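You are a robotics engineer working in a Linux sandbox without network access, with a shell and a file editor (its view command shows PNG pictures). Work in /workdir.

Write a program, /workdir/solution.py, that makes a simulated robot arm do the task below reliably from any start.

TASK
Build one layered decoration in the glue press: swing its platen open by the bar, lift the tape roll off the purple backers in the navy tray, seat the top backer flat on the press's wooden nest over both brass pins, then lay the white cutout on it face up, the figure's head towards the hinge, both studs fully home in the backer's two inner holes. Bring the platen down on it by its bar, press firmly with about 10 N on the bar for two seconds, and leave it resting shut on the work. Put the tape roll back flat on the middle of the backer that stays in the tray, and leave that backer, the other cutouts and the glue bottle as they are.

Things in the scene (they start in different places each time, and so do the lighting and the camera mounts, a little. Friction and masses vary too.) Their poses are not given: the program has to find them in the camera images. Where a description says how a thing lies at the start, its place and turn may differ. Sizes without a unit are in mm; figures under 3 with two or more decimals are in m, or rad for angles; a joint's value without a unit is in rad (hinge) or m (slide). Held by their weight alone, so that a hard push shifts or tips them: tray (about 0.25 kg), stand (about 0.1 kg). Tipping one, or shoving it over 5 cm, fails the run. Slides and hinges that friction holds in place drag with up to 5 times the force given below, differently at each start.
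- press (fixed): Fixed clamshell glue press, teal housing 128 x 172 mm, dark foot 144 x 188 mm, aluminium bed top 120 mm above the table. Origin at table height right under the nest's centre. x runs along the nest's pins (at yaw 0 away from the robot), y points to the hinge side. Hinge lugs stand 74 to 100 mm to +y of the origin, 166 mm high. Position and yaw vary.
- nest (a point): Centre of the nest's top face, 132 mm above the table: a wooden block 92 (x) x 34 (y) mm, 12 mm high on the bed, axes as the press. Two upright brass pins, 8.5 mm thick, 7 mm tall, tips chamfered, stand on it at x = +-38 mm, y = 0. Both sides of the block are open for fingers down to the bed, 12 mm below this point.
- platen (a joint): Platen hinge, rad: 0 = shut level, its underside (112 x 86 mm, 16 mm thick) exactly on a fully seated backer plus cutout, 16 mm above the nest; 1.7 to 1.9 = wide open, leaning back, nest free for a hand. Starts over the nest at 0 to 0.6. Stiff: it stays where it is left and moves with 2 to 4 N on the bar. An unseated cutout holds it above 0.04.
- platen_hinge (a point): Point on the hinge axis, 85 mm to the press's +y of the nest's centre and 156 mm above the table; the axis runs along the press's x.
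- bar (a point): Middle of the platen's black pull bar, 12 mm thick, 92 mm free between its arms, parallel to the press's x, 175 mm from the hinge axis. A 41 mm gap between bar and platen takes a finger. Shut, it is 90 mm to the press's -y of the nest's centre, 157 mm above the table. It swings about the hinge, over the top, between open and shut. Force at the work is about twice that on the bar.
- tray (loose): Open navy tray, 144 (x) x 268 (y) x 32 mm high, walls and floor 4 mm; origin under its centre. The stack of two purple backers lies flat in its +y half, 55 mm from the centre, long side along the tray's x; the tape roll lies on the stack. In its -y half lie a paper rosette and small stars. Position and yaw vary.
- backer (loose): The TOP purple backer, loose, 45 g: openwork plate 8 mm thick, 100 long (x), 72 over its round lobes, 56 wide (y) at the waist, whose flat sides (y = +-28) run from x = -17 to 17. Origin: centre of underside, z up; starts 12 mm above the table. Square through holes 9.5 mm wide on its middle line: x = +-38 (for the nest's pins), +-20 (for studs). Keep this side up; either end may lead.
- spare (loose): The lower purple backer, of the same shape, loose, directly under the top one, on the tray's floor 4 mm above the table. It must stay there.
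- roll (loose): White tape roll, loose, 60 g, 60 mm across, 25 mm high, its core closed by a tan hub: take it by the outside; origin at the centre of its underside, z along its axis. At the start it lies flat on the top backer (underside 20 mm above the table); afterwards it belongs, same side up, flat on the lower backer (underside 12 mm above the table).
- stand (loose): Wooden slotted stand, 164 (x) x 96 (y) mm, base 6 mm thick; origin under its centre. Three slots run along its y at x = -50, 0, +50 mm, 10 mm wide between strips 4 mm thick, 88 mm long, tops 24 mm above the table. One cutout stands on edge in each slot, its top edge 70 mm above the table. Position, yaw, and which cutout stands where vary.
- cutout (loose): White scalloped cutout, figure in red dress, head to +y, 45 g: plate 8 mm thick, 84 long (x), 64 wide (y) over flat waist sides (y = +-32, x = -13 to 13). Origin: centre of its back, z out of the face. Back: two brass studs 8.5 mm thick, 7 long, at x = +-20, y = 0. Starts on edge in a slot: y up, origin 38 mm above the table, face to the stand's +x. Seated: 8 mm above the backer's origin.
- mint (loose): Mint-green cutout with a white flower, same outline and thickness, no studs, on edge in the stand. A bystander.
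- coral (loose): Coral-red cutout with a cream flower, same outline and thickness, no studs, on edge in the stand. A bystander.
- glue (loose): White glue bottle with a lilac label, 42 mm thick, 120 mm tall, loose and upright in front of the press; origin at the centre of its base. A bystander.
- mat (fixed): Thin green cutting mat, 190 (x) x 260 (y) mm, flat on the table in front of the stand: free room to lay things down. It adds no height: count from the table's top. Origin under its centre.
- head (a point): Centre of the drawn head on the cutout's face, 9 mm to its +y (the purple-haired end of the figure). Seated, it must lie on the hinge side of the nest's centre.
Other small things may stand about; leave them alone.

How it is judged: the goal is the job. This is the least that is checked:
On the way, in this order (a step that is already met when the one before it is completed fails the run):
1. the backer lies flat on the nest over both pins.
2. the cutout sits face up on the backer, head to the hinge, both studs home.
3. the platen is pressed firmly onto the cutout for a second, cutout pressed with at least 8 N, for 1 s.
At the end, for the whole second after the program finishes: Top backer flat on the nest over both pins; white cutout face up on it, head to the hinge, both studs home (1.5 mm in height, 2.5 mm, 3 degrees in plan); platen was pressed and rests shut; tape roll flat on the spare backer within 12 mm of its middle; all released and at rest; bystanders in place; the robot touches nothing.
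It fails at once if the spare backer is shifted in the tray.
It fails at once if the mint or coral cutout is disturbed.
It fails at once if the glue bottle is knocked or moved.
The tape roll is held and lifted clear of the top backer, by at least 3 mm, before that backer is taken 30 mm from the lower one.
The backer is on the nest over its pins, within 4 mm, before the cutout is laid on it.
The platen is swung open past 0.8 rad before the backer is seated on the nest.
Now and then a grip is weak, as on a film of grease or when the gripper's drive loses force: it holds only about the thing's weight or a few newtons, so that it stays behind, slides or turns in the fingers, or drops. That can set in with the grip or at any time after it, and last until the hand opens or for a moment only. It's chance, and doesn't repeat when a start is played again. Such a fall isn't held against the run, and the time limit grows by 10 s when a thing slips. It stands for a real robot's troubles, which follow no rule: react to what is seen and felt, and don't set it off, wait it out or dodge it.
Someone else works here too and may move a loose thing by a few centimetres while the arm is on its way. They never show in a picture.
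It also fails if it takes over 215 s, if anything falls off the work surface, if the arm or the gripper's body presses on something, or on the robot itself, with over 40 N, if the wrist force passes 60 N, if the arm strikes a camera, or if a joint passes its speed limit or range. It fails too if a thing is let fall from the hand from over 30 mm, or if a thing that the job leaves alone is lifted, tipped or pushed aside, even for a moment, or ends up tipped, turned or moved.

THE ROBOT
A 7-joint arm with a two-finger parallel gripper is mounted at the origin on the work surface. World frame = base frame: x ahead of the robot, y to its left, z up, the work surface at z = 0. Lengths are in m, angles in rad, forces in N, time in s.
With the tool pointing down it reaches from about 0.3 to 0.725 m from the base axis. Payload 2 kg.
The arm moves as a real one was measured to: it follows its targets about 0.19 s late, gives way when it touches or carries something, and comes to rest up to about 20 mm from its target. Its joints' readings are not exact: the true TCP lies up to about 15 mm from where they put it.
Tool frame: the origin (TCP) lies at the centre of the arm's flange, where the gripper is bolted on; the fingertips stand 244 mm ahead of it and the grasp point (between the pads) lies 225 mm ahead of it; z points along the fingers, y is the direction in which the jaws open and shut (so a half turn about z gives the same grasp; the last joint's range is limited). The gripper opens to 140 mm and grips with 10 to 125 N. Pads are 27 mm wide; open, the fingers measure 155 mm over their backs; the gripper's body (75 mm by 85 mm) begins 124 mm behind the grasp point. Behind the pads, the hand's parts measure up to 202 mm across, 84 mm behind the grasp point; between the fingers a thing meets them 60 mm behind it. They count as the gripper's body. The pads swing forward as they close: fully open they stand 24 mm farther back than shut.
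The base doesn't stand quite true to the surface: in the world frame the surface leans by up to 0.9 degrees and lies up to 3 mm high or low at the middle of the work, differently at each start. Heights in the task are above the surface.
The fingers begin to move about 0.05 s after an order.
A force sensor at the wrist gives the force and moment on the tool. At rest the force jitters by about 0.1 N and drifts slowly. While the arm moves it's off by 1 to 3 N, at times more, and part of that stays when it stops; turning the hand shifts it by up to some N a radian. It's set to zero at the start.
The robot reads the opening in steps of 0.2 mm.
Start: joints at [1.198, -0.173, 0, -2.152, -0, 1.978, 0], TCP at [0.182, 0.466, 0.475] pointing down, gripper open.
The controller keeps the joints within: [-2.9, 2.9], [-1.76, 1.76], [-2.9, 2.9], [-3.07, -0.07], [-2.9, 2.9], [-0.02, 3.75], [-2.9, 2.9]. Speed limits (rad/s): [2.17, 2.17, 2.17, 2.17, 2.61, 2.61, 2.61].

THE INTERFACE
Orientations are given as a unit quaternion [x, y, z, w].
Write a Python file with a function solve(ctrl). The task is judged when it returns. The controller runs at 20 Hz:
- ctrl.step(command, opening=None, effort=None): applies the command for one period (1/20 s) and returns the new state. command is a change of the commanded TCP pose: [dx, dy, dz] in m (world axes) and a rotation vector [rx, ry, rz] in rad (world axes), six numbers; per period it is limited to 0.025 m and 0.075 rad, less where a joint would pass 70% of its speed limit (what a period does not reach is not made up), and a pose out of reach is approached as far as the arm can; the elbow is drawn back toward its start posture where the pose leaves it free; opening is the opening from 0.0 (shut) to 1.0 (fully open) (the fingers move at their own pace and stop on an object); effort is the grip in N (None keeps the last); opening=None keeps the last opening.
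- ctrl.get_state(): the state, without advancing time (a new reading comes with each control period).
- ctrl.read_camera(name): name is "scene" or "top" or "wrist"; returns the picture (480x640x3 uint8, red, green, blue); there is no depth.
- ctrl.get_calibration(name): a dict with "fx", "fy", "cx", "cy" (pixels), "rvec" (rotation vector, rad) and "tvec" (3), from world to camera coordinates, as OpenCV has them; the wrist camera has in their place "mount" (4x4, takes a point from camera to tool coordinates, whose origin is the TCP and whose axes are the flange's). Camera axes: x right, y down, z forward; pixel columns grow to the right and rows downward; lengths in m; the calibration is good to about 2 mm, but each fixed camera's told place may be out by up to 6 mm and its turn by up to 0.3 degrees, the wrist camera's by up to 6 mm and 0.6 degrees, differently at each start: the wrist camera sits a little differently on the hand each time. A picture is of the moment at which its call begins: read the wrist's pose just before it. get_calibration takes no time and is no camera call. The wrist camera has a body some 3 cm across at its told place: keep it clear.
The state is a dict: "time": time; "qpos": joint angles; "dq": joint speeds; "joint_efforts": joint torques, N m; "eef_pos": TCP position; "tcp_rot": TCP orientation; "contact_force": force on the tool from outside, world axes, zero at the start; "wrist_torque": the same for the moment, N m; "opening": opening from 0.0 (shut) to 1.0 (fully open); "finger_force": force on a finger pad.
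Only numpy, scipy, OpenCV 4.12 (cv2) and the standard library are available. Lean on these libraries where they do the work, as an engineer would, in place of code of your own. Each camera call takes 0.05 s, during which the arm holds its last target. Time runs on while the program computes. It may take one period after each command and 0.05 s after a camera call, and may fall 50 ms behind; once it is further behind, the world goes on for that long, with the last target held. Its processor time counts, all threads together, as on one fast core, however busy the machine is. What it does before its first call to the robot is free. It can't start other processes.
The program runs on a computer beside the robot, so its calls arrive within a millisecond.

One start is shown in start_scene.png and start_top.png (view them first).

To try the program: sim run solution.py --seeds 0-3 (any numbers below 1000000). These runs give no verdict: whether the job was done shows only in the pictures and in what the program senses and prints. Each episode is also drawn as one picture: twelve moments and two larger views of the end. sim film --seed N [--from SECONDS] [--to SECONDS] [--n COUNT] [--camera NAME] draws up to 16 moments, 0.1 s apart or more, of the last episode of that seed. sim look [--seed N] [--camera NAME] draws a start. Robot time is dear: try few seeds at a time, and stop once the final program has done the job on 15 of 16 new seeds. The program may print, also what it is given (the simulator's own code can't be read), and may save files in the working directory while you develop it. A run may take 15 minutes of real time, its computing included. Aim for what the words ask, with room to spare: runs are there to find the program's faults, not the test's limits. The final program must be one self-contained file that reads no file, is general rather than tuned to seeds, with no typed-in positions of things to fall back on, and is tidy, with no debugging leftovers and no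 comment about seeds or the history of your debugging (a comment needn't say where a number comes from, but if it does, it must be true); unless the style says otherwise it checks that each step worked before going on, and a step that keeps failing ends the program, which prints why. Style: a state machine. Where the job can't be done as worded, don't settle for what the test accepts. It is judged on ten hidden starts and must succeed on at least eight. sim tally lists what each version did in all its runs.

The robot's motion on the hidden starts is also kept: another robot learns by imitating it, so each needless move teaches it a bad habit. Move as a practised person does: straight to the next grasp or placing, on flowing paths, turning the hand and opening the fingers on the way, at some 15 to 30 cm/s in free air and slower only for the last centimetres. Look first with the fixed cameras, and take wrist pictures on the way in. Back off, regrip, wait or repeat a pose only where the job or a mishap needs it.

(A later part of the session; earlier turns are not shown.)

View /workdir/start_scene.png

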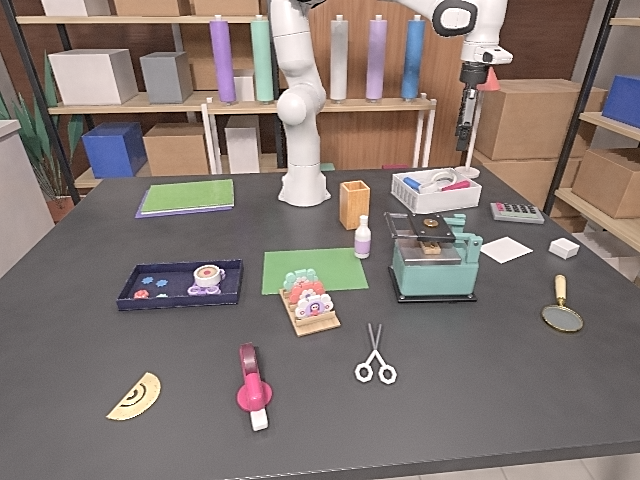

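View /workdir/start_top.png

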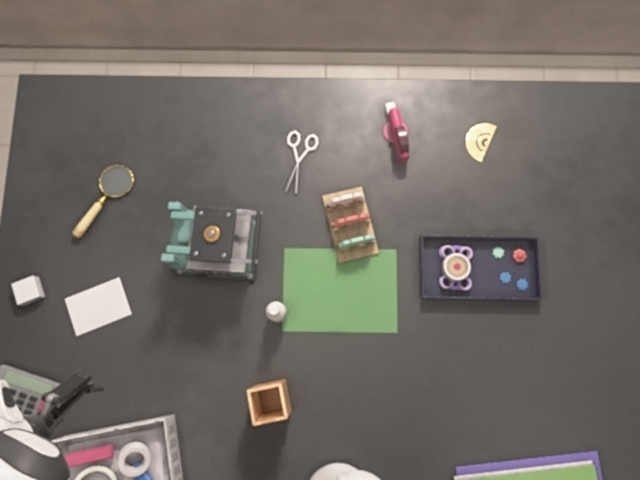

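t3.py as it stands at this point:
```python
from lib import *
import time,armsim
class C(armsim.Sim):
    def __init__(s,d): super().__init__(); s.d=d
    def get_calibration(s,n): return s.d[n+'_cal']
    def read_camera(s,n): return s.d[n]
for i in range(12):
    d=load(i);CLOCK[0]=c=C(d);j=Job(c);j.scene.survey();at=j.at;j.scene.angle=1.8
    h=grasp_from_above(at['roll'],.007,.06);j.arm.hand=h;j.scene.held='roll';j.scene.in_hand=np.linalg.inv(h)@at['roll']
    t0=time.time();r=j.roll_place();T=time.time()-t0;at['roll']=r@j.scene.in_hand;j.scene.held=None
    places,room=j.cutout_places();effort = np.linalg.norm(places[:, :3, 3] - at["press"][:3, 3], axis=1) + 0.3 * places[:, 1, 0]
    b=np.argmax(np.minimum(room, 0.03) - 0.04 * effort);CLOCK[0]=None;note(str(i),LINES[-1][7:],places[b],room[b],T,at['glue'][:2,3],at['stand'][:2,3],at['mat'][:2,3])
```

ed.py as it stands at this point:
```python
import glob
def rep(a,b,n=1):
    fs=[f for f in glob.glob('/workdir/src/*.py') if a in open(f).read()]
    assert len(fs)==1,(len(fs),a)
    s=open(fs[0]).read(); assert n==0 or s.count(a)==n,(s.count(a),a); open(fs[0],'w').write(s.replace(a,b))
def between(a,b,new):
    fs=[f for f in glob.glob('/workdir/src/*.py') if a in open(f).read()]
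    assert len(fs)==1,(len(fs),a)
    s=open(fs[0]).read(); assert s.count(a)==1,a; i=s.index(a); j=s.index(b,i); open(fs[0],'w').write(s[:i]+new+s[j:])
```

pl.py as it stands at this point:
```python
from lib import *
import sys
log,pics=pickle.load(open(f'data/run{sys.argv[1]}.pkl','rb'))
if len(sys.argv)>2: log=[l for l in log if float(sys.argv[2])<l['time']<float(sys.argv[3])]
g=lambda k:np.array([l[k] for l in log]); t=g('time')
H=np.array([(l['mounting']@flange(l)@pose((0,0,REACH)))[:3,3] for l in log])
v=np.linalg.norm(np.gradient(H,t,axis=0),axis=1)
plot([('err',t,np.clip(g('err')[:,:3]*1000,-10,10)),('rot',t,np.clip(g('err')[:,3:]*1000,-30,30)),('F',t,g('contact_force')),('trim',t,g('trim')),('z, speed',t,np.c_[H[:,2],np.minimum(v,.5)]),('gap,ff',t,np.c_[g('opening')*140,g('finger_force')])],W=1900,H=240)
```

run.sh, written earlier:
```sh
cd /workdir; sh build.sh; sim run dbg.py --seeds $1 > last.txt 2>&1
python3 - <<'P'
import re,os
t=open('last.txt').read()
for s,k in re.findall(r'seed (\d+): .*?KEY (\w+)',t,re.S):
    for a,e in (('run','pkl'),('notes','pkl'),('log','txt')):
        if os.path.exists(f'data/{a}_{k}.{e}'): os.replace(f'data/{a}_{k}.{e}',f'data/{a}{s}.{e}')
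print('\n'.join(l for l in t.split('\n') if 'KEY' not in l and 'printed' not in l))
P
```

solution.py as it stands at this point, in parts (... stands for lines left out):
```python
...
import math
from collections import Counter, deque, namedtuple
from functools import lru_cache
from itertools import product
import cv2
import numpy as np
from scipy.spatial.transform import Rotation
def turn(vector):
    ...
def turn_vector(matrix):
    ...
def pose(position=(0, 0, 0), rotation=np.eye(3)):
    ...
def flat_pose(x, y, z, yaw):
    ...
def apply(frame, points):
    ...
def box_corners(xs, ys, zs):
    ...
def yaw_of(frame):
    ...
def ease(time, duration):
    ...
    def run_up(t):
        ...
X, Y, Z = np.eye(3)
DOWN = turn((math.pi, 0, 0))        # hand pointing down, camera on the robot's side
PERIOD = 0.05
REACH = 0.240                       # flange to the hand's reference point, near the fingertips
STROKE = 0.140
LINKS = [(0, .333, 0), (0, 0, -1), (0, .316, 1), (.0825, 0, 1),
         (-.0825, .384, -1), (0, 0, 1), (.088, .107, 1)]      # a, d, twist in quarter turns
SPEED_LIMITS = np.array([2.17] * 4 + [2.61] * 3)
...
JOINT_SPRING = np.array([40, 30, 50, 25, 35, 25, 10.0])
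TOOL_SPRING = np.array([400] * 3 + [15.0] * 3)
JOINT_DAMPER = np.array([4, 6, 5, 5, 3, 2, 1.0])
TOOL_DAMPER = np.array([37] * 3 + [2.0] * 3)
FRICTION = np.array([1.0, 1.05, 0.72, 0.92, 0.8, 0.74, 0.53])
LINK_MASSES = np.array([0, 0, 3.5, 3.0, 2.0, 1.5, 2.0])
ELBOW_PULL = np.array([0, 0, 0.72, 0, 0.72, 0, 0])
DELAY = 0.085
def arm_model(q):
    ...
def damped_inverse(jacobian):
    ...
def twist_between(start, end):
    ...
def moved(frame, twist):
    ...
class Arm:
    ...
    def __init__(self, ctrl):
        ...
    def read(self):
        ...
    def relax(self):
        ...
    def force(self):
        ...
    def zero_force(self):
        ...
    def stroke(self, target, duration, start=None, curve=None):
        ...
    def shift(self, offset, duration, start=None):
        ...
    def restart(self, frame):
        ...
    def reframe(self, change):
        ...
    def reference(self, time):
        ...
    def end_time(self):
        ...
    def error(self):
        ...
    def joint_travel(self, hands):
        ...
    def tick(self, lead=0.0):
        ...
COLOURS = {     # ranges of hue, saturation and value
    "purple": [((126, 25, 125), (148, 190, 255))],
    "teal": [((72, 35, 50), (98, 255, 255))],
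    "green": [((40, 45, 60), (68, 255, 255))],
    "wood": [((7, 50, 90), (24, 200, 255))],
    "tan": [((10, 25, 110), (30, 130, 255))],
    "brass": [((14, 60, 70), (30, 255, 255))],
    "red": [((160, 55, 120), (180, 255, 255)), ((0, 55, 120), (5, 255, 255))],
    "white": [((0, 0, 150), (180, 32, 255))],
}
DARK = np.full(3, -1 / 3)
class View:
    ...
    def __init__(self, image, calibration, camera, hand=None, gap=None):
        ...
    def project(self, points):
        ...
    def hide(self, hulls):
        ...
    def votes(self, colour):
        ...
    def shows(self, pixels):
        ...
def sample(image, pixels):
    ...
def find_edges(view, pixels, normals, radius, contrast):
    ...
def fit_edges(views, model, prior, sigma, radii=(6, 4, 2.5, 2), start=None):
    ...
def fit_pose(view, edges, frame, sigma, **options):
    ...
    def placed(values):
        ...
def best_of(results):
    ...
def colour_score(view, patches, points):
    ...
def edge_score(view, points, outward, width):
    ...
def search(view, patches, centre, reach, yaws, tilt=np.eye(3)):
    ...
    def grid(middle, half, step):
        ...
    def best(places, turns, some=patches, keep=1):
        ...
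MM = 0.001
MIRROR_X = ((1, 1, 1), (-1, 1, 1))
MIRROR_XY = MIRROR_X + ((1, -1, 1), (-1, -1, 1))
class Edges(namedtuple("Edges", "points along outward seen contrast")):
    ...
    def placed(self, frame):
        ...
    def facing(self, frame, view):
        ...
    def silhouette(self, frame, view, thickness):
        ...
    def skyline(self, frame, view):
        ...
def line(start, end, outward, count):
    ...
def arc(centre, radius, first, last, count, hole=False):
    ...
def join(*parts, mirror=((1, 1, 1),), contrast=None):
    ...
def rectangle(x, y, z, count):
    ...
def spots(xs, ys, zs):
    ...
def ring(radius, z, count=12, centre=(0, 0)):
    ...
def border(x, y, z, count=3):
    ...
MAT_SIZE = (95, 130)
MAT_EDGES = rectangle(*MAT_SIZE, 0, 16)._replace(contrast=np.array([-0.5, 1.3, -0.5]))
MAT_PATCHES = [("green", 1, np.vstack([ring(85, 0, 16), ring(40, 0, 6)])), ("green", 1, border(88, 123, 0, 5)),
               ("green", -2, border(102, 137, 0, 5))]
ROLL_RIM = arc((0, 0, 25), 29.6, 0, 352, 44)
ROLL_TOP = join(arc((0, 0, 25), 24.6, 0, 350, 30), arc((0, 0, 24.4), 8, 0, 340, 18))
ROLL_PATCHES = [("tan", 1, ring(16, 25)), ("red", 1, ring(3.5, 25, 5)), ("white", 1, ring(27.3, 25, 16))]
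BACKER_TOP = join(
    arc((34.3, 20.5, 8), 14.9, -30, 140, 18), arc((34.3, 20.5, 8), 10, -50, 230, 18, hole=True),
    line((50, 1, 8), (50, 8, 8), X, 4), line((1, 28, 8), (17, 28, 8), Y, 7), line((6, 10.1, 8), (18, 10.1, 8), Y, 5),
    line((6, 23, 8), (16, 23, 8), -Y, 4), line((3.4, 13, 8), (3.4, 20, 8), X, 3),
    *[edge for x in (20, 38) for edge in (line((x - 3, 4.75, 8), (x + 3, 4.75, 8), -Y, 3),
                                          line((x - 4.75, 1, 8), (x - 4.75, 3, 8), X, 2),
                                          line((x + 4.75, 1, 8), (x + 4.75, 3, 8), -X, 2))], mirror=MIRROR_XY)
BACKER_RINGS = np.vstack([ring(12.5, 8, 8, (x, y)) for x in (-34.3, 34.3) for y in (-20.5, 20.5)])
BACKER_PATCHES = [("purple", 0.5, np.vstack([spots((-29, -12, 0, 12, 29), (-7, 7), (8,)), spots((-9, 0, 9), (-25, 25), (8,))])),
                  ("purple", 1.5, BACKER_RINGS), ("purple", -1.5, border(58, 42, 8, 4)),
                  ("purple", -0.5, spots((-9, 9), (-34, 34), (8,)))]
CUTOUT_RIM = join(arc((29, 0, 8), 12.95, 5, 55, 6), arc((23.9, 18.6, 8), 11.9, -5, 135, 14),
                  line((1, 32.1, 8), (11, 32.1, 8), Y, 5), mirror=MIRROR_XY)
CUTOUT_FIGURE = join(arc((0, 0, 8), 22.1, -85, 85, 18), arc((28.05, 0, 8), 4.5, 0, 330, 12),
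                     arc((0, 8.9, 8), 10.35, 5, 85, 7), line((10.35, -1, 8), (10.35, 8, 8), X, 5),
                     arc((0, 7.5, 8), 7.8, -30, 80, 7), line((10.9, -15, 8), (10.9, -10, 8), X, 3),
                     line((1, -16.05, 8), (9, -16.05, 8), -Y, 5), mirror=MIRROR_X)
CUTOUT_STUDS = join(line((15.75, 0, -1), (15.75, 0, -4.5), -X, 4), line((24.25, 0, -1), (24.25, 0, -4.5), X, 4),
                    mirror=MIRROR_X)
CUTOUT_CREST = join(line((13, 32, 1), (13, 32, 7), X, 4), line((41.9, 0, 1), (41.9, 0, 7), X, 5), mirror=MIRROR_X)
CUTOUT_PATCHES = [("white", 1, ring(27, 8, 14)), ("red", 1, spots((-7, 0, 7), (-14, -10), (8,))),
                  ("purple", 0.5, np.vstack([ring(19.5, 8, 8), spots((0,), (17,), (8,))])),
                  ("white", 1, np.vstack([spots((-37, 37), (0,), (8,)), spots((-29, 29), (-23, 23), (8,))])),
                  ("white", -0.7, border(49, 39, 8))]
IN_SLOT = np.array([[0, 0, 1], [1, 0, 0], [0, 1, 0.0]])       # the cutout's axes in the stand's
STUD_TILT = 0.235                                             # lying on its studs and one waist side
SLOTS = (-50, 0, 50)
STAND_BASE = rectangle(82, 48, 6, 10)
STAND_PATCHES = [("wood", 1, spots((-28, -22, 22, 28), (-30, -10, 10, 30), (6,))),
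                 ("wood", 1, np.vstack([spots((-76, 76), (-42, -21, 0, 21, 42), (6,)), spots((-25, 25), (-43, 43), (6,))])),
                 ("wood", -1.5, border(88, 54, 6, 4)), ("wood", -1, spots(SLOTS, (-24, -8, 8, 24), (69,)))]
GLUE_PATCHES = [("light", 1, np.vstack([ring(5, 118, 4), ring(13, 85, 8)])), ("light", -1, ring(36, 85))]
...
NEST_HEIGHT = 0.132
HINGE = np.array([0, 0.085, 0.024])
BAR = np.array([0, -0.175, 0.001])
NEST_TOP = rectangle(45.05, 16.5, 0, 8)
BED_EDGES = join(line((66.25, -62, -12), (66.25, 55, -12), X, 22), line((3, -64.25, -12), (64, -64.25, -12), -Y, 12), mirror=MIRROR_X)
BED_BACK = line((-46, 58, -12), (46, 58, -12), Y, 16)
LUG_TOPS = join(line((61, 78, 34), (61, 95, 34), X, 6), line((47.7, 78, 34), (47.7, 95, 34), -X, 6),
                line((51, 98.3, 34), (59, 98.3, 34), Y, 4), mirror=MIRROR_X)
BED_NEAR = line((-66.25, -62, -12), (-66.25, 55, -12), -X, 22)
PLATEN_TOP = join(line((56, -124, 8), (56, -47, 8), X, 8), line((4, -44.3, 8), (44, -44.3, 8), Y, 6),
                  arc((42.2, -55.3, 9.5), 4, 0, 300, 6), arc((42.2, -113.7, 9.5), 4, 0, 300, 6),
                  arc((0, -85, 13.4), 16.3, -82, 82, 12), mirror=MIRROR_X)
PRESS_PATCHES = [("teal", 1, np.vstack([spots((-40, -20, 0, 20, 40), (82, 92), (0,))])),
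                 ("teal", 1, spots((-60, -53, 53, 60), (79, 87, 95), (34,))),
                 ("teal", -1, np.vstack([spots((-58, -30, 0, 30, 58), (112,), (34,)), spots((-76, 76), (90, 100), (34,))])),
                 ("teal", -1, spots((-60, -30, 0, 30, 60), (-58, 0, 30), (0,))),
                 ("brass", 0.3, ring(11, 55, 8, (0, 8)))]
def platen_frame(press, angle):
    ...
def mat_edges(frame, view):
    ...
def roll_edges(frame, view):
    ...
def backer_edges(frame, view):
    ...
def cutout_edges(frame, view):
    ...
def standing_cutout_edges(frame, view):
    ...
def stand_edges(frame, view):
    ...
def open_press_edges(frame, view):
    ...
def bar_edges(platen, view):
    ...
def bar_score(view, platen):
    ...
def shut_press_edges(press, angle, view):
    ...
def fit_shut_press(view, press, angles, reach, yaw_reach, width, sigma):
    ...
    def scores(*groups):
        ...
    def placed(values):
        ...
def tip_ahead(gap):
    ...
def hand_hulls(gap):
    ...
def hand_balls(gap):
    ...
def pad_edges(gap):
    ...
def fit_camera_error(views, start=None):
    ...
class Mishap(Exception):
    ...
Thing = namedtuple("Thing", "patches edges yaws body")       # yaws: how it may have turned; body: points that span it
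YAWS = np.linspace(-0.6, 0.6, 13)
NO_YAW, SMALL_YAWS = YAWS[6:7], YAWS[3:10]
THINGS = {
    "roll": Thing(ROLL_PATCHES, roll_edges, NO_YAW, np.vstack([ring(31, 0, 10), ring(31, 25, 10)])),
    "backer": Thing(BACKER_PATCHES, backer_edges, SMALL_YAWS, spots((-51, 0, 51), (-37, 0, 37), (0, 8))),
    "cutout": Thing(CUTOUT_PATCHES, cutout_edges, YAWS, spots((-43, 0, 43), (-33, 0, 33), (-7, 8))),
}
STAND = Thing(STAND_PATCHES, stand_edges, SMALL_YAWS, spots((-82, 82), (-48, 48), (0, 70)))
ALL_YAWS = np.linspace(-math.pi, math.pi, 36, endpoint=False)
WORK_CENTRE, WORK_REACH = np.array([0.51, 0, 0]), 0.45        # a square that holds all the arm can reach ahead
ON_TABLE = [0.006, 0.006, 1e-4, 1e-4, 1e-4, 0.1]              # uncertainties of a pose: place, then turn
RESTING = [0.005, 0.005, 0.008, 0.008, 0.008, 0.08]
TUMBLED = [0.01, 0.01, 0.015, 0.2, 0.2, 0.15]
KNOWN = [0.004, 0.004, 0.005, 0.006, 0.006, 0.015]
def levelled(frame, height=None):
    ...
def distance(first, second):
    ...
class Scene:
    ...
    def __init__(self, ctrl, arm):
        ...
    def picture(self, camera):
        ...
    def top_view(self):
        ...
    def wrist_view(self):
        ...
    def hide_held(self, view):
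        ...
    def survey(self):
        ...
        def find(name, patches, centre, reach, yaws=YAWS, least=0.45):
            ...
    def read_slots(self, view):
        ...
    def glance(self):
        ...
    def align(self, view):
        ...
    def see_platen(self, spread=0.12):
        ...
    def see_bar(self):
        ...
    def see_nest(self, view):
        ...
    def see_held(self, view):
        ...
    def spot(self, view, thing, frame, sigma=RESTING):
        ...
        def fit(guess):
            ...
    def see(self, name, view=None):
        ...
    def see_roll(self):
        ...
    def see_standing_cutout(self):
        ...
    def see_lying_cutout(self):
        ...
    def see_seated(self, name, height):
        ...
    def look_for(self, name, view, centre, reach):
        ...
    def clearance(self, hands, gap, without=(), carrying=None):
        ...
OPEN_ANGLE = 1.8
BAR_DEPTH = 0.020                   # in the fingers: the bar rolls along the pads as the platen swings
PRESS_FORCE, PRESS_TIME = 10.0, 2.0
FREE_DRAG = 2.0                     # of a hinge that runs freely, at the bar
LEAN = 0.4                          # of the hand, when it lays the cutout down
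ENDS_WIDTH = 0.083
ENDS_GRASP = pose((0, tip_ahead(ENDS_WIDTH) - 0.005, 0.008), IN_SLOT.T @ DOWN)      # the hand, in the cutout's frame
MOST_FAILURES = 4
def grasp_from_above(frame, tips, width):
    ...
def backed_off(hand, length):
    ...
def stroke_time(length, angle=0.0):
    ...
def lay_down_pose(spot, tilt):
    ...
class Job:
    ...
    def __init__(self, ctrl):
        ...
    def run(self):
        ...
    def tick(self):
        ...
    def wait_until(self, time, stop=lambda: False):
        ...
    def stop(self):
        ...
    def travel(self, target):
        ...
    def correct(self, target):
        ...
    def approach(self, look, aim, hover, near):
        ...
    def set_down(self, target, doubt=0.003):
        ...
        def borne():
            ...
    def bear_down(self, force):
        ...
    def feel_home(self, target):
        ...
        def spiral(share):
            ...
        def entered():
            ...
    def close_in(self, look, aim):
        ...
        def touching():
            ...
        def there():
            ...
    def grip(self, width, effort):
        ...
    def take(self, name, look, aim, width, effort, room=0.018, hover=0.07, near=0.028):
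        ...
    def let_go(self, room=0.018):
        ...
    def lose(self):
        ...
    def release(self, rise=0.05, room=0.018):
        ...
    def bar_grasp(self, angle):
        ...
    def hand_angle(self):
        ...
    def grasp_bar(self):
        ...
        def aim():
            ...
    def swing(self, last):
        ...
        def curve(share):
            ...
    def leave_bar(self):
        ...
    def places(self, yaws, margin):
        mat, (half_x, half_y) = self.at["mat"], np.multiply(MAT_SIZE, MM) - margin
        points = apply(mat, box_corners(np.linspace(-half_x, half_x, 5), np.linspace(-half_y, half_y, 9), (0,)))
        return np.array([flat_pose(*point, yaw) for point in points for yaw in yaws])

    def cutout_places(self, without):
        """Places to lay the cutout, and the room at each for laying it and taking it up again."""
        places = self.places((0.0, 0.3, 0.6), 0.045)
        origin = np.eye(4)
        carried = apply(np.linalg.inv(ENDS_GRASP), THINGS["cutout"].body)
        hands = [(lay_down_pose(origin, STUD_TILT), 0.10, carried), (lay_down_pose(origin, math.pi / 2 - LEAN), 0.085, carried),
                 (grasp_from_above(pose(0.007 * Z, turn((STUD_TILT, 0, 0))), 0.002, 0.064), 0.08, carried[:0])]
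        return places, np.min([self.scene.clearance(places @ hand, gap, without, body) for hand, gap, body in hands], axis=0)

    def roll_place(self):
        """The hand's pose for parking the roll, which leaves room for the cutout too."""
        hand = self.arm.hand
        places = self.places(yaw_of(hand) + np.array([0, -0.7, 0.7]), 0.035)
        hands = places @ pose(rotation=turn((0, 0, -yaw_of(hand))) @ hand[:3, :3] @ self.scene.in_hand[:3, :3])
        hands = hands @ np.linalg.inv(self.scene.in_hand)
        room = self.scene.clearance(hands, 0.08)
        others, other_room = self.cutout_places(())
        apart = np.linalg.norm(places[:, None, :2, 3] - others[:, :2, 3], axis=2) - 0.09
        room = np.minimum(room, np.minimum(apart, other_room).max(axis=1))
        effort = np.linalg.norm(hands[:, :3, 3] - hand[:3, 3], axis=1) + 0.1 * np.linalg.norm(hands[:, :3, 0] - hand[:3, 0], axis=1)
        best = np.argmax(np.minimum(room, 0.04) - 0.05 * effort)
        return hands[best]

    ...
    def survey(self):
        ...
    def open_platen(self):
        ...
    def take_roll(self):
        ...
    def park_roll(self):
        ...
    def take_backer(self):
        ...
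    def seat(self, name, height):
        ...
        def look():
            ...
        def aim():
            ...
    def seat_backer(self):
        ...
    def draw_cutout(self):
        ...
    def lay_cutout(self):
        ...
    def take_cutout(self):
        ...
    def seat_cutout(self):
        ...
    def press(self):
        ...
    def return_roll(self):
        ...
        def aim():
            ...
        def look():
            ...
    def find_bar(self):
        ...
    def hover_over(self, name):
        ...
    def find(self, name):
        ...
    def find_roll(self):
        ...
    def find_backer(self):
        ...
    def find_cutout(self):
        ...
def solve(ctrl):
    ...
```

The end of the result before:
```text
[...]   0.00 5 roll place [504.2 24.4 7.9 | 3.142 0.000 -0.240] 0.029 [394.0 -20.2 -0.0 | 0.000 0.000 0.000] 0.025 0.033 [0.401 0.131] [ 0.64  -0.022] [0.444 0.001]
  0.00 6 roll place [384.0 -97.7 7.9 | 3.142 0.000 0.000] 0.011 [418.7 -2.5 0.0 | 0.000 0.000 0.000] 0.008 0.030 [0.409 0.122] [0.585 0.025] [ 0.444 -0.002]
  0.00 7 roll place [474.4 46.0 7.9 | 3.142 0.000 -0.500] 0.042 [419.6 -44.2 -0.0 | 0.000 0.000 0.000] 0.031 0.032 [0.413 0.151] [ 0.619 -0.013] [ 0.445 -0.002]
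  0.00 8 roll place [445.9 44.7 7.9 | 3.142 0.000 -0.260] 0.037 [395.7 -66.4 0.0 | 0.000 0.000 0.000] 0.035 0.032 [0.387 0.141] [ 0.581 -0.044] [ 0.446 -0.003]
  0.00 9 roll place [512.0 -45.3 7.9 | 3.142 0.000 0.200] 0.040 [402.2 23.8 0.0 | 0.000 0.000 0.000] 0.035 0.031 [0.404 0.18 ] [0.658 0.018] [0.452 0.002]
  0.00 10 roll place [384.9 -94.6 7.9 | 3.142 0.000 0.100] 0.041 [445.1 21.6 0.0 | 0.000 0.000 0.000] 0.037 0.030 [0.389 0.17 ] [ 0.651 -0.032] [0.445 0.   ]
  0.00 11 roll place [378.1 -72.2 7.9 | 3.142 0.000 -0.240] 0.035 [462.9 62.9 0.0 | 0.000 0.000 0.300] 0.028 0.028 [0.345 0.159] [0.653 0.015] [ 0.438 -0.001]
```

```bash
cd /workdir && cat >> t3.py <<'E'
    if i in(4,6):
        at.pop('roll');places,room=j.cutout_places()
        for b in np.argsort(-room)[:4]:
            note('p',places[b],room[b]);o=np.eye(4);carried = apply(np.linalg.inv(ENDS_GRASP), THINGS["cutout"].body)
            for hand,gap,body in [(lay_down_pose(o, STUD_TILT), 0.10, carried), (lay_down_pose(o, math.pi / 2 - LEAN), 0.085, carried),(grasp_from_above(pose(0.007 * Z, turn((STUD_TILT, 0, 0))), 0.002, 0.064), 0.08, carried[:0])]:
                print('    ',(j.scene.clearances(places[b][None]@hand,gap,body)[:,0]*1000).round())
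E
python3 t3.py | grep -A17 -E '0.00 (4|6) roll'
```

```text
  0.00 4 roll place [500.9 -0.4 7.9 | 3.142 0.000 0.560] 0.024 [390.7 -42.3 0.0 | 0.000 0.000 0.000] 0.020 0.031 [0.424 0.125] [0.621 0.08 ] [ 0.441 -0.   ]
  0.00 p [390.8 -21.1 0.0 | 0.000 0.000 0.300] 0.037
     [158. 295. 292.  82.  85.  65.  47.  40. 118.]
     [174. 317. 311. 100.  96.  42.  74.  63.  97.]
     [237. 392. 394. 141. 155.  37.  70.  78.  70.]
  0.00 p [390.8 -21.1 0.0 | 0.000 0.000 0.000] 0.032
     [132. 276. 271.  81.  82.  49.  42.  32. 103.]
     [156. 302. 295. 107. 102.  33.  71.  58.  87.]
     [231. 386. 390. 129. 146.  55.  64.  72.  85.]
  0.00 p [415.8 -21.2 0.0 | 0.000 0.000 0.000] 0.024
     [123. 268. 262.  66.  60.  47.  38.  27.  96.]
     [147. 295. 286.  93.  82.  24.  67.  55.  77.]
     [223. 379. 382. 104. 122.  32.  60.  67.  66.]
  0.00 p [390.9 0.2 0.0 | 0.000 0.000 0.300] 0.024
     [142. 278. 274.  79.  83.  86.  28.  24. 138.]
     [158. 299. 292.  93.  89.  63.  55.  47. 117.]
     [217. 372. 375. 138. 145.  39.  51.  59.  81.]
  0.00 5 roll place [504.2 24.4 7.9 | 3.142 0.000 -0.240] 0.029 [394.0 -20.2 -0.0 | 0.000 0.000 0.000] 0.025 0.032 [0.401 0.131] [ 0.64  -0.022] [0.444 0.001]
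  0.00 6 roll place [384.0 -97.7 7.9 | 3.142 0.000 0.000] 0.011 [418.7 -2.5 0.0 | 0.000 0.000 0.000] 0.008 0.033 [0.409 0.122] [0.585 0.025] [ 0.444 -0.002]
  0.00 p [393.7 -23.9 0.0 | 0.000 0.000 0.000] 0.027
     [100. 245. 238.  46.  41.  67.  39.  27. 112.]
     [126. 272. 263.  60.  53.  44.  67.  55.  94.]
     [201. 357. 360.  94. 113.  35.  60.  67.  79.]
  0.00 p [393.8 -45.1 0.0 | 0.000 0.000 0.000] 0.023
     [120. 264. 258.  47.  41.  45.  54.  37.  92.]
     [146. 292. 283.  68.  56.  23.  83.  61.  74.]
     [222. 377. 381.  94. 113.  30.  81.  89.  69.]
  0.00 p [393.7 -23.9 0.0 | 0.000 0.000 0.300] 0.021
     [117. 258. 252.  48.  52.  80.  43.  33. 128.]
     [137. 281. 274.  55.  56.  57.  70.  58. 106.]
     [205. 360. 363.  90. 107.  21.  64.  72.  67.]
  0.00 p [418.7 -23.8 0.0 | 0.000 0.000 0.600] 0.019
     [137. 275. 270.  27.  42.  66.  43.  37. 118.]
     [151. 294. 287.  27.  40.  43.  70.  60.  96.]
     [207. 363. 365.  55.  71.  19.  66.  74.  58.]
  0.00 7 roll place [474.4 46.0 7.9 | 3.142 0.000 -0.500] 0.042 [419.6 -44.2 -0.0 | 0.000 0.000 0.000] 0.031 0.031 [0.413 0.151] [ 0.619 -0.013] [ 0.445 -0.002]
```

```bash
cd /workdir && python3 - <<'E'
from ed import *
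rep('np.array([0, -0.7, 0.7]), 0.035)','np.array([0, -0.7, 0.7]), 0.02)')
rep('self.places((0.0, 0.3, 0.6), 0.045)','self.places((0.0, 0.3, 0.6), 0.04)')
rep('np.linspace(-half_x, half_x, 5)','np.linspace(-half_x, half_x, 6)')
rep('np.minimum(room, 0.04) - 0.05 * effort','np.minimum(room, 0.035) - 0.05 * effort')
E
sed -i '/if i in(4,6)/,$d' t3.py; python3 t3.py; sh run.sh 10-13;  for s in 10 11 12 13; do grep -E 'grip|down|home|enter|laid|lay place|seated|pressed|final|opened|bar' data/log$s.txt | cut -c1-120; echo; done; python3 pl.py 10
```

View /workdir/pics/p.png

```text
  0.00 0 roll place [434.5 -108.2 7.9 | 3.142 0.000 -0.100] 0.048 [395.0 24.5 0.0 | 0.000 0.000 0.000] 0.034 0.036 [0.394 0.208] [ 0.595 -0.062] [0.45  0.002]
  0.00 1 roll place [485.6 9.8 7.9 | 3.142 0.000 -0.700] 0.034 [385.6 -57.6 -0.0 | 0.000 0.000 0.000] 0.032 0.053 [0.427 0.118] [0.647 0.034] [0.441 0.01 ]
  0.00 2 roll place [437.0 -108.7 7.9 | 3.142 0.000 -0.360] 0.027 [419.2 23.8 0.0 | 0.000 0.000 0.600] 0.026 0.035 [0.348 0.156] [ 0.581 -0.039] [0.452 0.001]
  0.00 3 roll place [370.9 -113.8 7.9 | 3.142 0.000 -0.300] 0.037 [434.9 -3.8 0.0 | 0.000 0.000 0.300] 0.030 0.034 [0.438 0.142] [0.631 0.055] [ 0.446 -0.004]
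  0.00 4 roll place [395.4 -109.9 7.9 | 3.142 0.000 -0.140] 0.020 [385.9 0.2 0.0 | 0.000 0.000 0.000] 0.015 0.041 [0.424 0.125] [0.621 0.08 ] [ 0.441 -0.   ]
  0.00 5 roll place [489.4 55.7 7.9 | 3.142 0.000 -0.240] 0.032 [389.0 -21.4 -0.0 | 0.000 0.000 0.000] 0.032 0.037 [0.401 0.131] [ 0.64  -0.022] [0.444 0.001]
  0.00 6 roll place [369.1 -112.7 7.9 | 3.142 0.000 0.000] 0.021 [410.7 -2.6 0.0 | 0.000 0.000 0.600] 0.021 0.039 [0.409 0.122] [0.585 0.025] [ 0.444 -0.002]
  0.00 7 roll place [369.8 -111.8 7.9 | 3.142 0.000 0.200] 0.037 [433.5 -1.6 -0.0 | 0.000 0.000 0.000] 0.033 0.035 [0.413 0.151] [ 0.619 -0.013] [ 0.445 -0.002]
  0.00 8 roll place [430.9 24.7 7.9 | 3.142 0.000 -0.260] 0.034 [390.6 -92.7 0.0 | 0.000 0.000 0.000] 0.037 0.039 [0.387 0.141] [ 0.581 -0.044] [ 0.446 -0.003]
  0.00 9 roll place [436.8 -107.6 7.9 | 3.142 0.000 0.200] 0.036 [463.3 47.3 0.0 | 0.000 0.000 0.000] 0.032 0.036 [0.404 0.18 ] [0.658 0.018] [0.452 0.002]
  0.00 10 roll place [399.8 -109.6 7.9 | 3.142 0.000 0.100] 0.040 [456.1 22.8 0.0 | 0.000 0.000 0.000] 0.034 0.039 [0.389 0.17 ] [ 0.651 -0.032] [0.445 0.   ]
  0.00 11 roll place [363.2 -111.0 7.9 | 3.142 0.000 -0.240] 0.040 [405.0 21.6 -0.0 | 0.000 0.000 0.000] 0.035 0.035 [0.345 0.159] [0.653 0.015] [ 0.438 -0.001]
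seed 10: ran (58.94 s, 0.24 s of it while the program computed)
  peaks (forces smoothed over 0.04 s; joint_speed as a share of its limit): {'wrist_N': 16.4, 'joint_speed': 0.51}
    Done in 57.4 s.
seed 11: ran (62.76 s, 0.66 s of it while the program computed)
  peaks (forces smoothed over 0.04 s; joint_speed as a share of its limit): {'wrist_N': 15.28, 'joint_speed': 0.51}
    'seat backer' failed at 18.2 s: it slipped from the fingers.
    Done in 61.1 s.
seed 12: ran (59.13 s, 0.38 s of it while the program computed)
  peaks (forces smoothed over 0.04 s; joint_speed as a share of its limit): {'wrist_N': 15.96, 'joint_speed': 0.48}
    Done in 57.6 s.
seed 13: ran (57.98 s, 0.47 s of it while the program computed)
  peaks (forces smoothed over 0.04 s; joint_speed as a share of its limit): {'wrist_N': 12.42, 'joint_speed': 0.47}
    Done in 56.4 s.
seed 10 drawn, picture: /workdir/pics/film_32_10.png
seed 11 drawn, picture: /workdir/pics/film_32_11.png
seed 12 drawn, picture: /workdir/pics/film_32_12.png
seed 13 drawn, picture: /workdir/pics/film_32_13.png
4 run

  4.65 grip 10.300 40.647 [-0.8 -0.5  2.7] [-0.3 -0.6  0.3 -1.3  0.8 -0.3]
  6.95 opened 1.774 [-1.9  4.2 10.9 10.8  9.1  9.4 10.3  9.1  8.3  7.9]
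  7.95 bar 1.002 1.814
 12.35 grip 58.400 25.967 [-0.2  0.2  2.8] [-1.1 -0.7  0.  -1.8  3.5 -1.8]
 14.75 down [ 0.5 -0.3 -5.1 -0.5 -1.8 -0.3] [-0.7  0.2  3. ]
 18.15 grip 53.600 40.586 [-0.2  0.1  2.7] [-0.5  0.7 -0.3  2.5  1.9  0.1]
 21.95 down [-0.  -0.1  1.7 -0.5 -0.3  0.5] [-0.9 -0.3  3.2]
 22.10 home [-0.1 -0.1  1.6 -0.5 -0.2  0.2] [-1.9 -0.5  6.5]
 22.75 seated 0.906 [0.7 -1.0 -1.9 | 0.009 -0.014 -0.005]
 26.15 grip 82.800 10.743 [ 0.1 -0.   0.3] [-1.2 -0.1 -0.2  2.   2.3 -3.7]
 26.15 lay place [456.1 22.8 -5.1 | 0.000 0.000 0.000] 0.035
 29.82 down [ 0.6  0.   1.1 -2.2 -3.  -0.6] [-0.9 -0.   2.8]
 30.82 laid [-3.   1.8  6.3 -1.1  7.8 -6.2] [0.  0.1 2. ]
 36.42 grip 61.300 41.323 [-0.6 -0.1  2.7] [-1.  -0.2 -0.2 -0.6  2.2  1.5]
 39.92 down [-0.   0.5 -0.7  2.3 -0.  -0.7] [-0.7 -0.5  3.6]
 40.33 home [-0.1  0.5 -0.9  1.7 -0.  -0.5] [-0.9 -0.4  6.9]
 40.98 seated 0.874 [0.2 -0.0 -0.7 | 0.004 -0.011 -0.001]
 43.48 grip 10.300 40.901 [-3.7 -1.9  2. ] [-0.1  2.   1.9  0.5 -1.7  3.5]
 49.12 pressed 0.008 [-1.7 -0.9 16. ] [ -0.    -0.   -13.98]
 53.52 grip 58.400 25.633 [-0.7  0.1  2.3] [-0.9  0.2  0.1  0.4  2.3  0. ]
 56.08 down [ 0.8 -0.5 -0.1 -0.9 -2.4  0.1] [-0.8  0.   2.9]
 57.42 final [0.4 -1.7 12.4 | -0.001 -0.001 -0.004]

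  4.65 grip 10.300 40.646 [-0.1 -0.5  0.4] [ 0.1 -0.5  0.2 -1.8  0.5  0.8]
  6.80 opened 1.776 [-0.2  3.8 10.4  9.5  9.7  9.7  8.9  9.1  7.4]
  7.80 bar 1.020 1.784
 12.30 grip 58.400 25.310 [-0.  -0.1 -0.4] [-0.4 -0.4  0.1 -2.1  1.8 -2.2]
 14.40 down [ 0.3  0.2 -2.8 -0.1 -1.  -0.4] [-0.9  0.6  5. ]
 17.45 grip 53.400 40.046 [-0.2 -0.5  0.2] [-0.5  0.5 -0.5  1.1  1.7  0.3]
 21.42 grip 53.400 40.183 [-0.  -0.1  1.9] [-0.8  1.  -0.6  1.6  2.8  1.9]
 25.32 down [-0.  -0.2 -0.8 -1.1 -0.6 -4.1] [-1.1 -1.5  3.7]
 25.52 home [ 0.2 -0.2 -1.  -1.7 -1.3 -4.4] [-1.4 -1.5  6.6]
 26.17 seated 0.831 [1.2 -1.0 -3.9 | 0.013 -0.038 -0.018]
 30.12 grip 83.000 10.636 [-0.5  0.1  1.2] [-0.7 -0.9 -0.2 -3.1  2.1  1.2]
 30.12 lay place [427.1 44.1 -2.8 | 0.000 0.000 0.000] 0.030
 33.78 down [ 0.6  0.7 -2.7 -2.5 -2.9  0.6] [-0.2  0.6  2.9]
 34.78 laid [-2.9  1.1  7.5 -3.8  6.5 -3.1] [0.9 1.2 1.4]
 40.28 grip 61.300 41.143 [-0.4 -0.2  2.1] [-1.2 -0.2 -0.3 -0.6  2.9  1.7]
 43.38 down [ 0.2 -0.2  0.3 -0.1 -0.3 -1.1] [-0.9 -0.7  3.8]
 43.83 home [ 0.4 -0.1  0.1  0.6 -0.9 -2.2] [-0.1 -0.1  6.7]
 44.48 seated 0.817 [0.8 -0.4 -5.0 | 0.000 -0.032 -0.010]
 46.93 grip 9.800 40.247 [-1.9 -2.2  2.2] [-0.6  0.8  0.7 -0.3  1.2  1.5]
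 52.13 pressed 0.008 [-2.1 -1.2 15.6] [ -0.     -0.    -12.771]
 56.73 grip 58.400 25.501 [ 0.1 -0.1  0.6] [-1.1  0.3  0.2  0.9  2.4 -0.1]
 59.83 down [ 0.5 -0.3  0.2 -0.7 -1.5 -0.1] [-0.5  0.5  3. ]
 61.18 final [0.4 -0.2 11.6 | 0.001 -0.000 0.001]

  5.06 grip 10.500 41.336 [-0.6 -0.4  0.8] [-0.1  1.7  0.8  2.1 -0.4  0.6]
  7.51 opened 1.764 [-0.5  4.3 11.3 10.3  9.  10.4  9.7  8.9  8.9  9.4]
  8.51 bar 1.026 1.796
 13.11 grip 58.400 25.708 [-0.   0.4  1.3] [-0.9 -0.9 -0.1 -2.4  3.  -2.1]
 15.26 down [ 0.7 -0.1  0.4 -0.1 -1.8 -0.9] [-2.1 -0.7  3.2]
 18.71 grip 53.100 40.015 [ 0.6 -0.5  0.6] [-0.5  0.1 -0.2  1.2  2.  -1.6]
 22.71 down [-0.   0.3  0.6  0.4  0.3  0.2] [-0.8 -0.5  2.9]
 23.16 home [-0.3  0.3 -2.6  0.5  1.   0.6] [-0.8 -0.2 13.7]
 23.81 seated 0.845 [-0.0 0.7 -3.2 | 0.012 -0.046 -0.001]
 27.26 grip 82.800 10.513 [-0.2  0.5  1.2] [-0.9 -0.2 -0.1 -1.4  2.5  1.6]
 27.26 lay place [391.0 -18.8 0.4 | 0.000 0.000 0.000] 0.033
 31.18 down [ 0.6  1.  -4.1 -1.6 -2.2  0.7] [-0.5  0.9  2.5]
 32.18 laid [-3.3  1.7  1.9 -3.8  8.8 -3.8] [0.1 0.8 1.6]
 37.23 grip 61.300 40.195 [-0.3 -0.1  1. ] [-1.1  0.1 -0.2  0.5  2.7  0.4]
 40.83 down [-0.4  0.5 -1.4  0.6  0.1  0.1] [-0.8  0.2  3.7]
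 41.28 home [-0.3  0.6 -1.5 -0.6 -1.2  0.6] [0.  0.5 6.9]
 41.93 seated 0.778 [0.1 0.2 -2.2 | -0.012 -0.041 -0.002]
 44.33 grip 10.000 40.163 [-2.3 -1.4  2.7] [-0.7  0.7  0.5  0.3  2.2  1.9]
 49.63 pressed 0.034 [-1.6 -1.7 15.7] [ -0.     -0.    -11.552]
 53.83 grip 58.400 25.655 [-0.1  0.   2.1] [-0.9 -0.2 -0.1 -1.1  2.6 -2. ]
 56.28 down [ 0.3 -0.5  0.1 -2.2 -0.6  0.3] [-0.5  0.3  4. ]
 57.63 final [0.8 -1.4 10.0 | 0.000 0.000 -0.000]

  4.51 grip 10.300 40.784 [-0.4  0.1  1.4] [-0.1 -0.3  0.3 -1.1  0.5 -0.1]
  6.71 opened 1.777 [-1.2  3.3  7.7  6.5  5.9  6.3  6.   5.6  5.2]
  7.71 bar 0.851 1.817
 12.26 grip 58.400 25.632 [-0.2  0.3  1.7] [-0.7 -0.6  0.1 -2.2  2.9 -2.1]
 14.76 down [ 0.9  0.5 -1.9  0.1 -2.2 -0.2] [ 0.1 -0.3  3.7]
 18.21 grip 53.400 40.067 [-0.3  0.1  1.3] [-0.7  1.2 -0.8  2.   2.5  1. ]
 22.11 down [-0.4  0.2  1.9  0.2  0.9  0. ] [-1.1 -0.4  3.6]
 22.36 home [-0.5  0.3  1.6 -0.1  1.2 -0.5] [-1.4 -0.7  6.7]
 23.01 seated 0.897 [-0.4 0.1 -0.1 | 0.022 -0.009 0.001]
 26.31 grip 83.000 10.434 [-0.5  0.2  2.1] [-0.9 -1.   0.1  0.3  2.6 -0.3]
 26.31 lay place [395.1 -87.4 -1.9 | 0.000 0.000 0.000] 0.045
 29.98 down [ 3.  -1.  -3.1 -3.7 -4.8  0.5] [-0.5  0.2  3.9]
 30.98 laid [-2.5  1.8  7.1  1.5  7.6 -4.4] [ 0.6 -0.   1.1]
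 36.12 grip 61.300 40.632 [ 0.2 -0.4  0.3] [-1.   0.4 -0.2  0.6  2.4  0. ]
 39.62 down [ 0.2  0.3  1.7  0.7 -0.7  0.1] [-1.  -0.4  2.7]
 39.88 home [ 0.1  0.3  1.5  1.  -0.3  0.1] [-1.9 -1.   6.8]
 40.52 seated 0.874 [0.5 0.1 -0.2 | 0.017 -0.003 0.001]
 42.92 grip 10.000 40.557 [ 0.  -1.2  0.1] [-0.2  0.1  1.5 -0.9  0.3  1.5]
 48.17 pressed 0.011 [-1.5 -0.9 12.2] [-0.    -0.    -9.849]
 52.33 grip 58.400 25.534 [-0.9 -0.3  2.3] [-0.9  0.  -0.  -0.3  2.5 -0.2]
 55.13 down [ 0.6 -0.7 -1.  -1.9 -1.8  0.8] [-0.6  0.1  2.8]
 56.48 final [0.5 -1.1 10.6 | -0.000 -0.000 -0.000]
```

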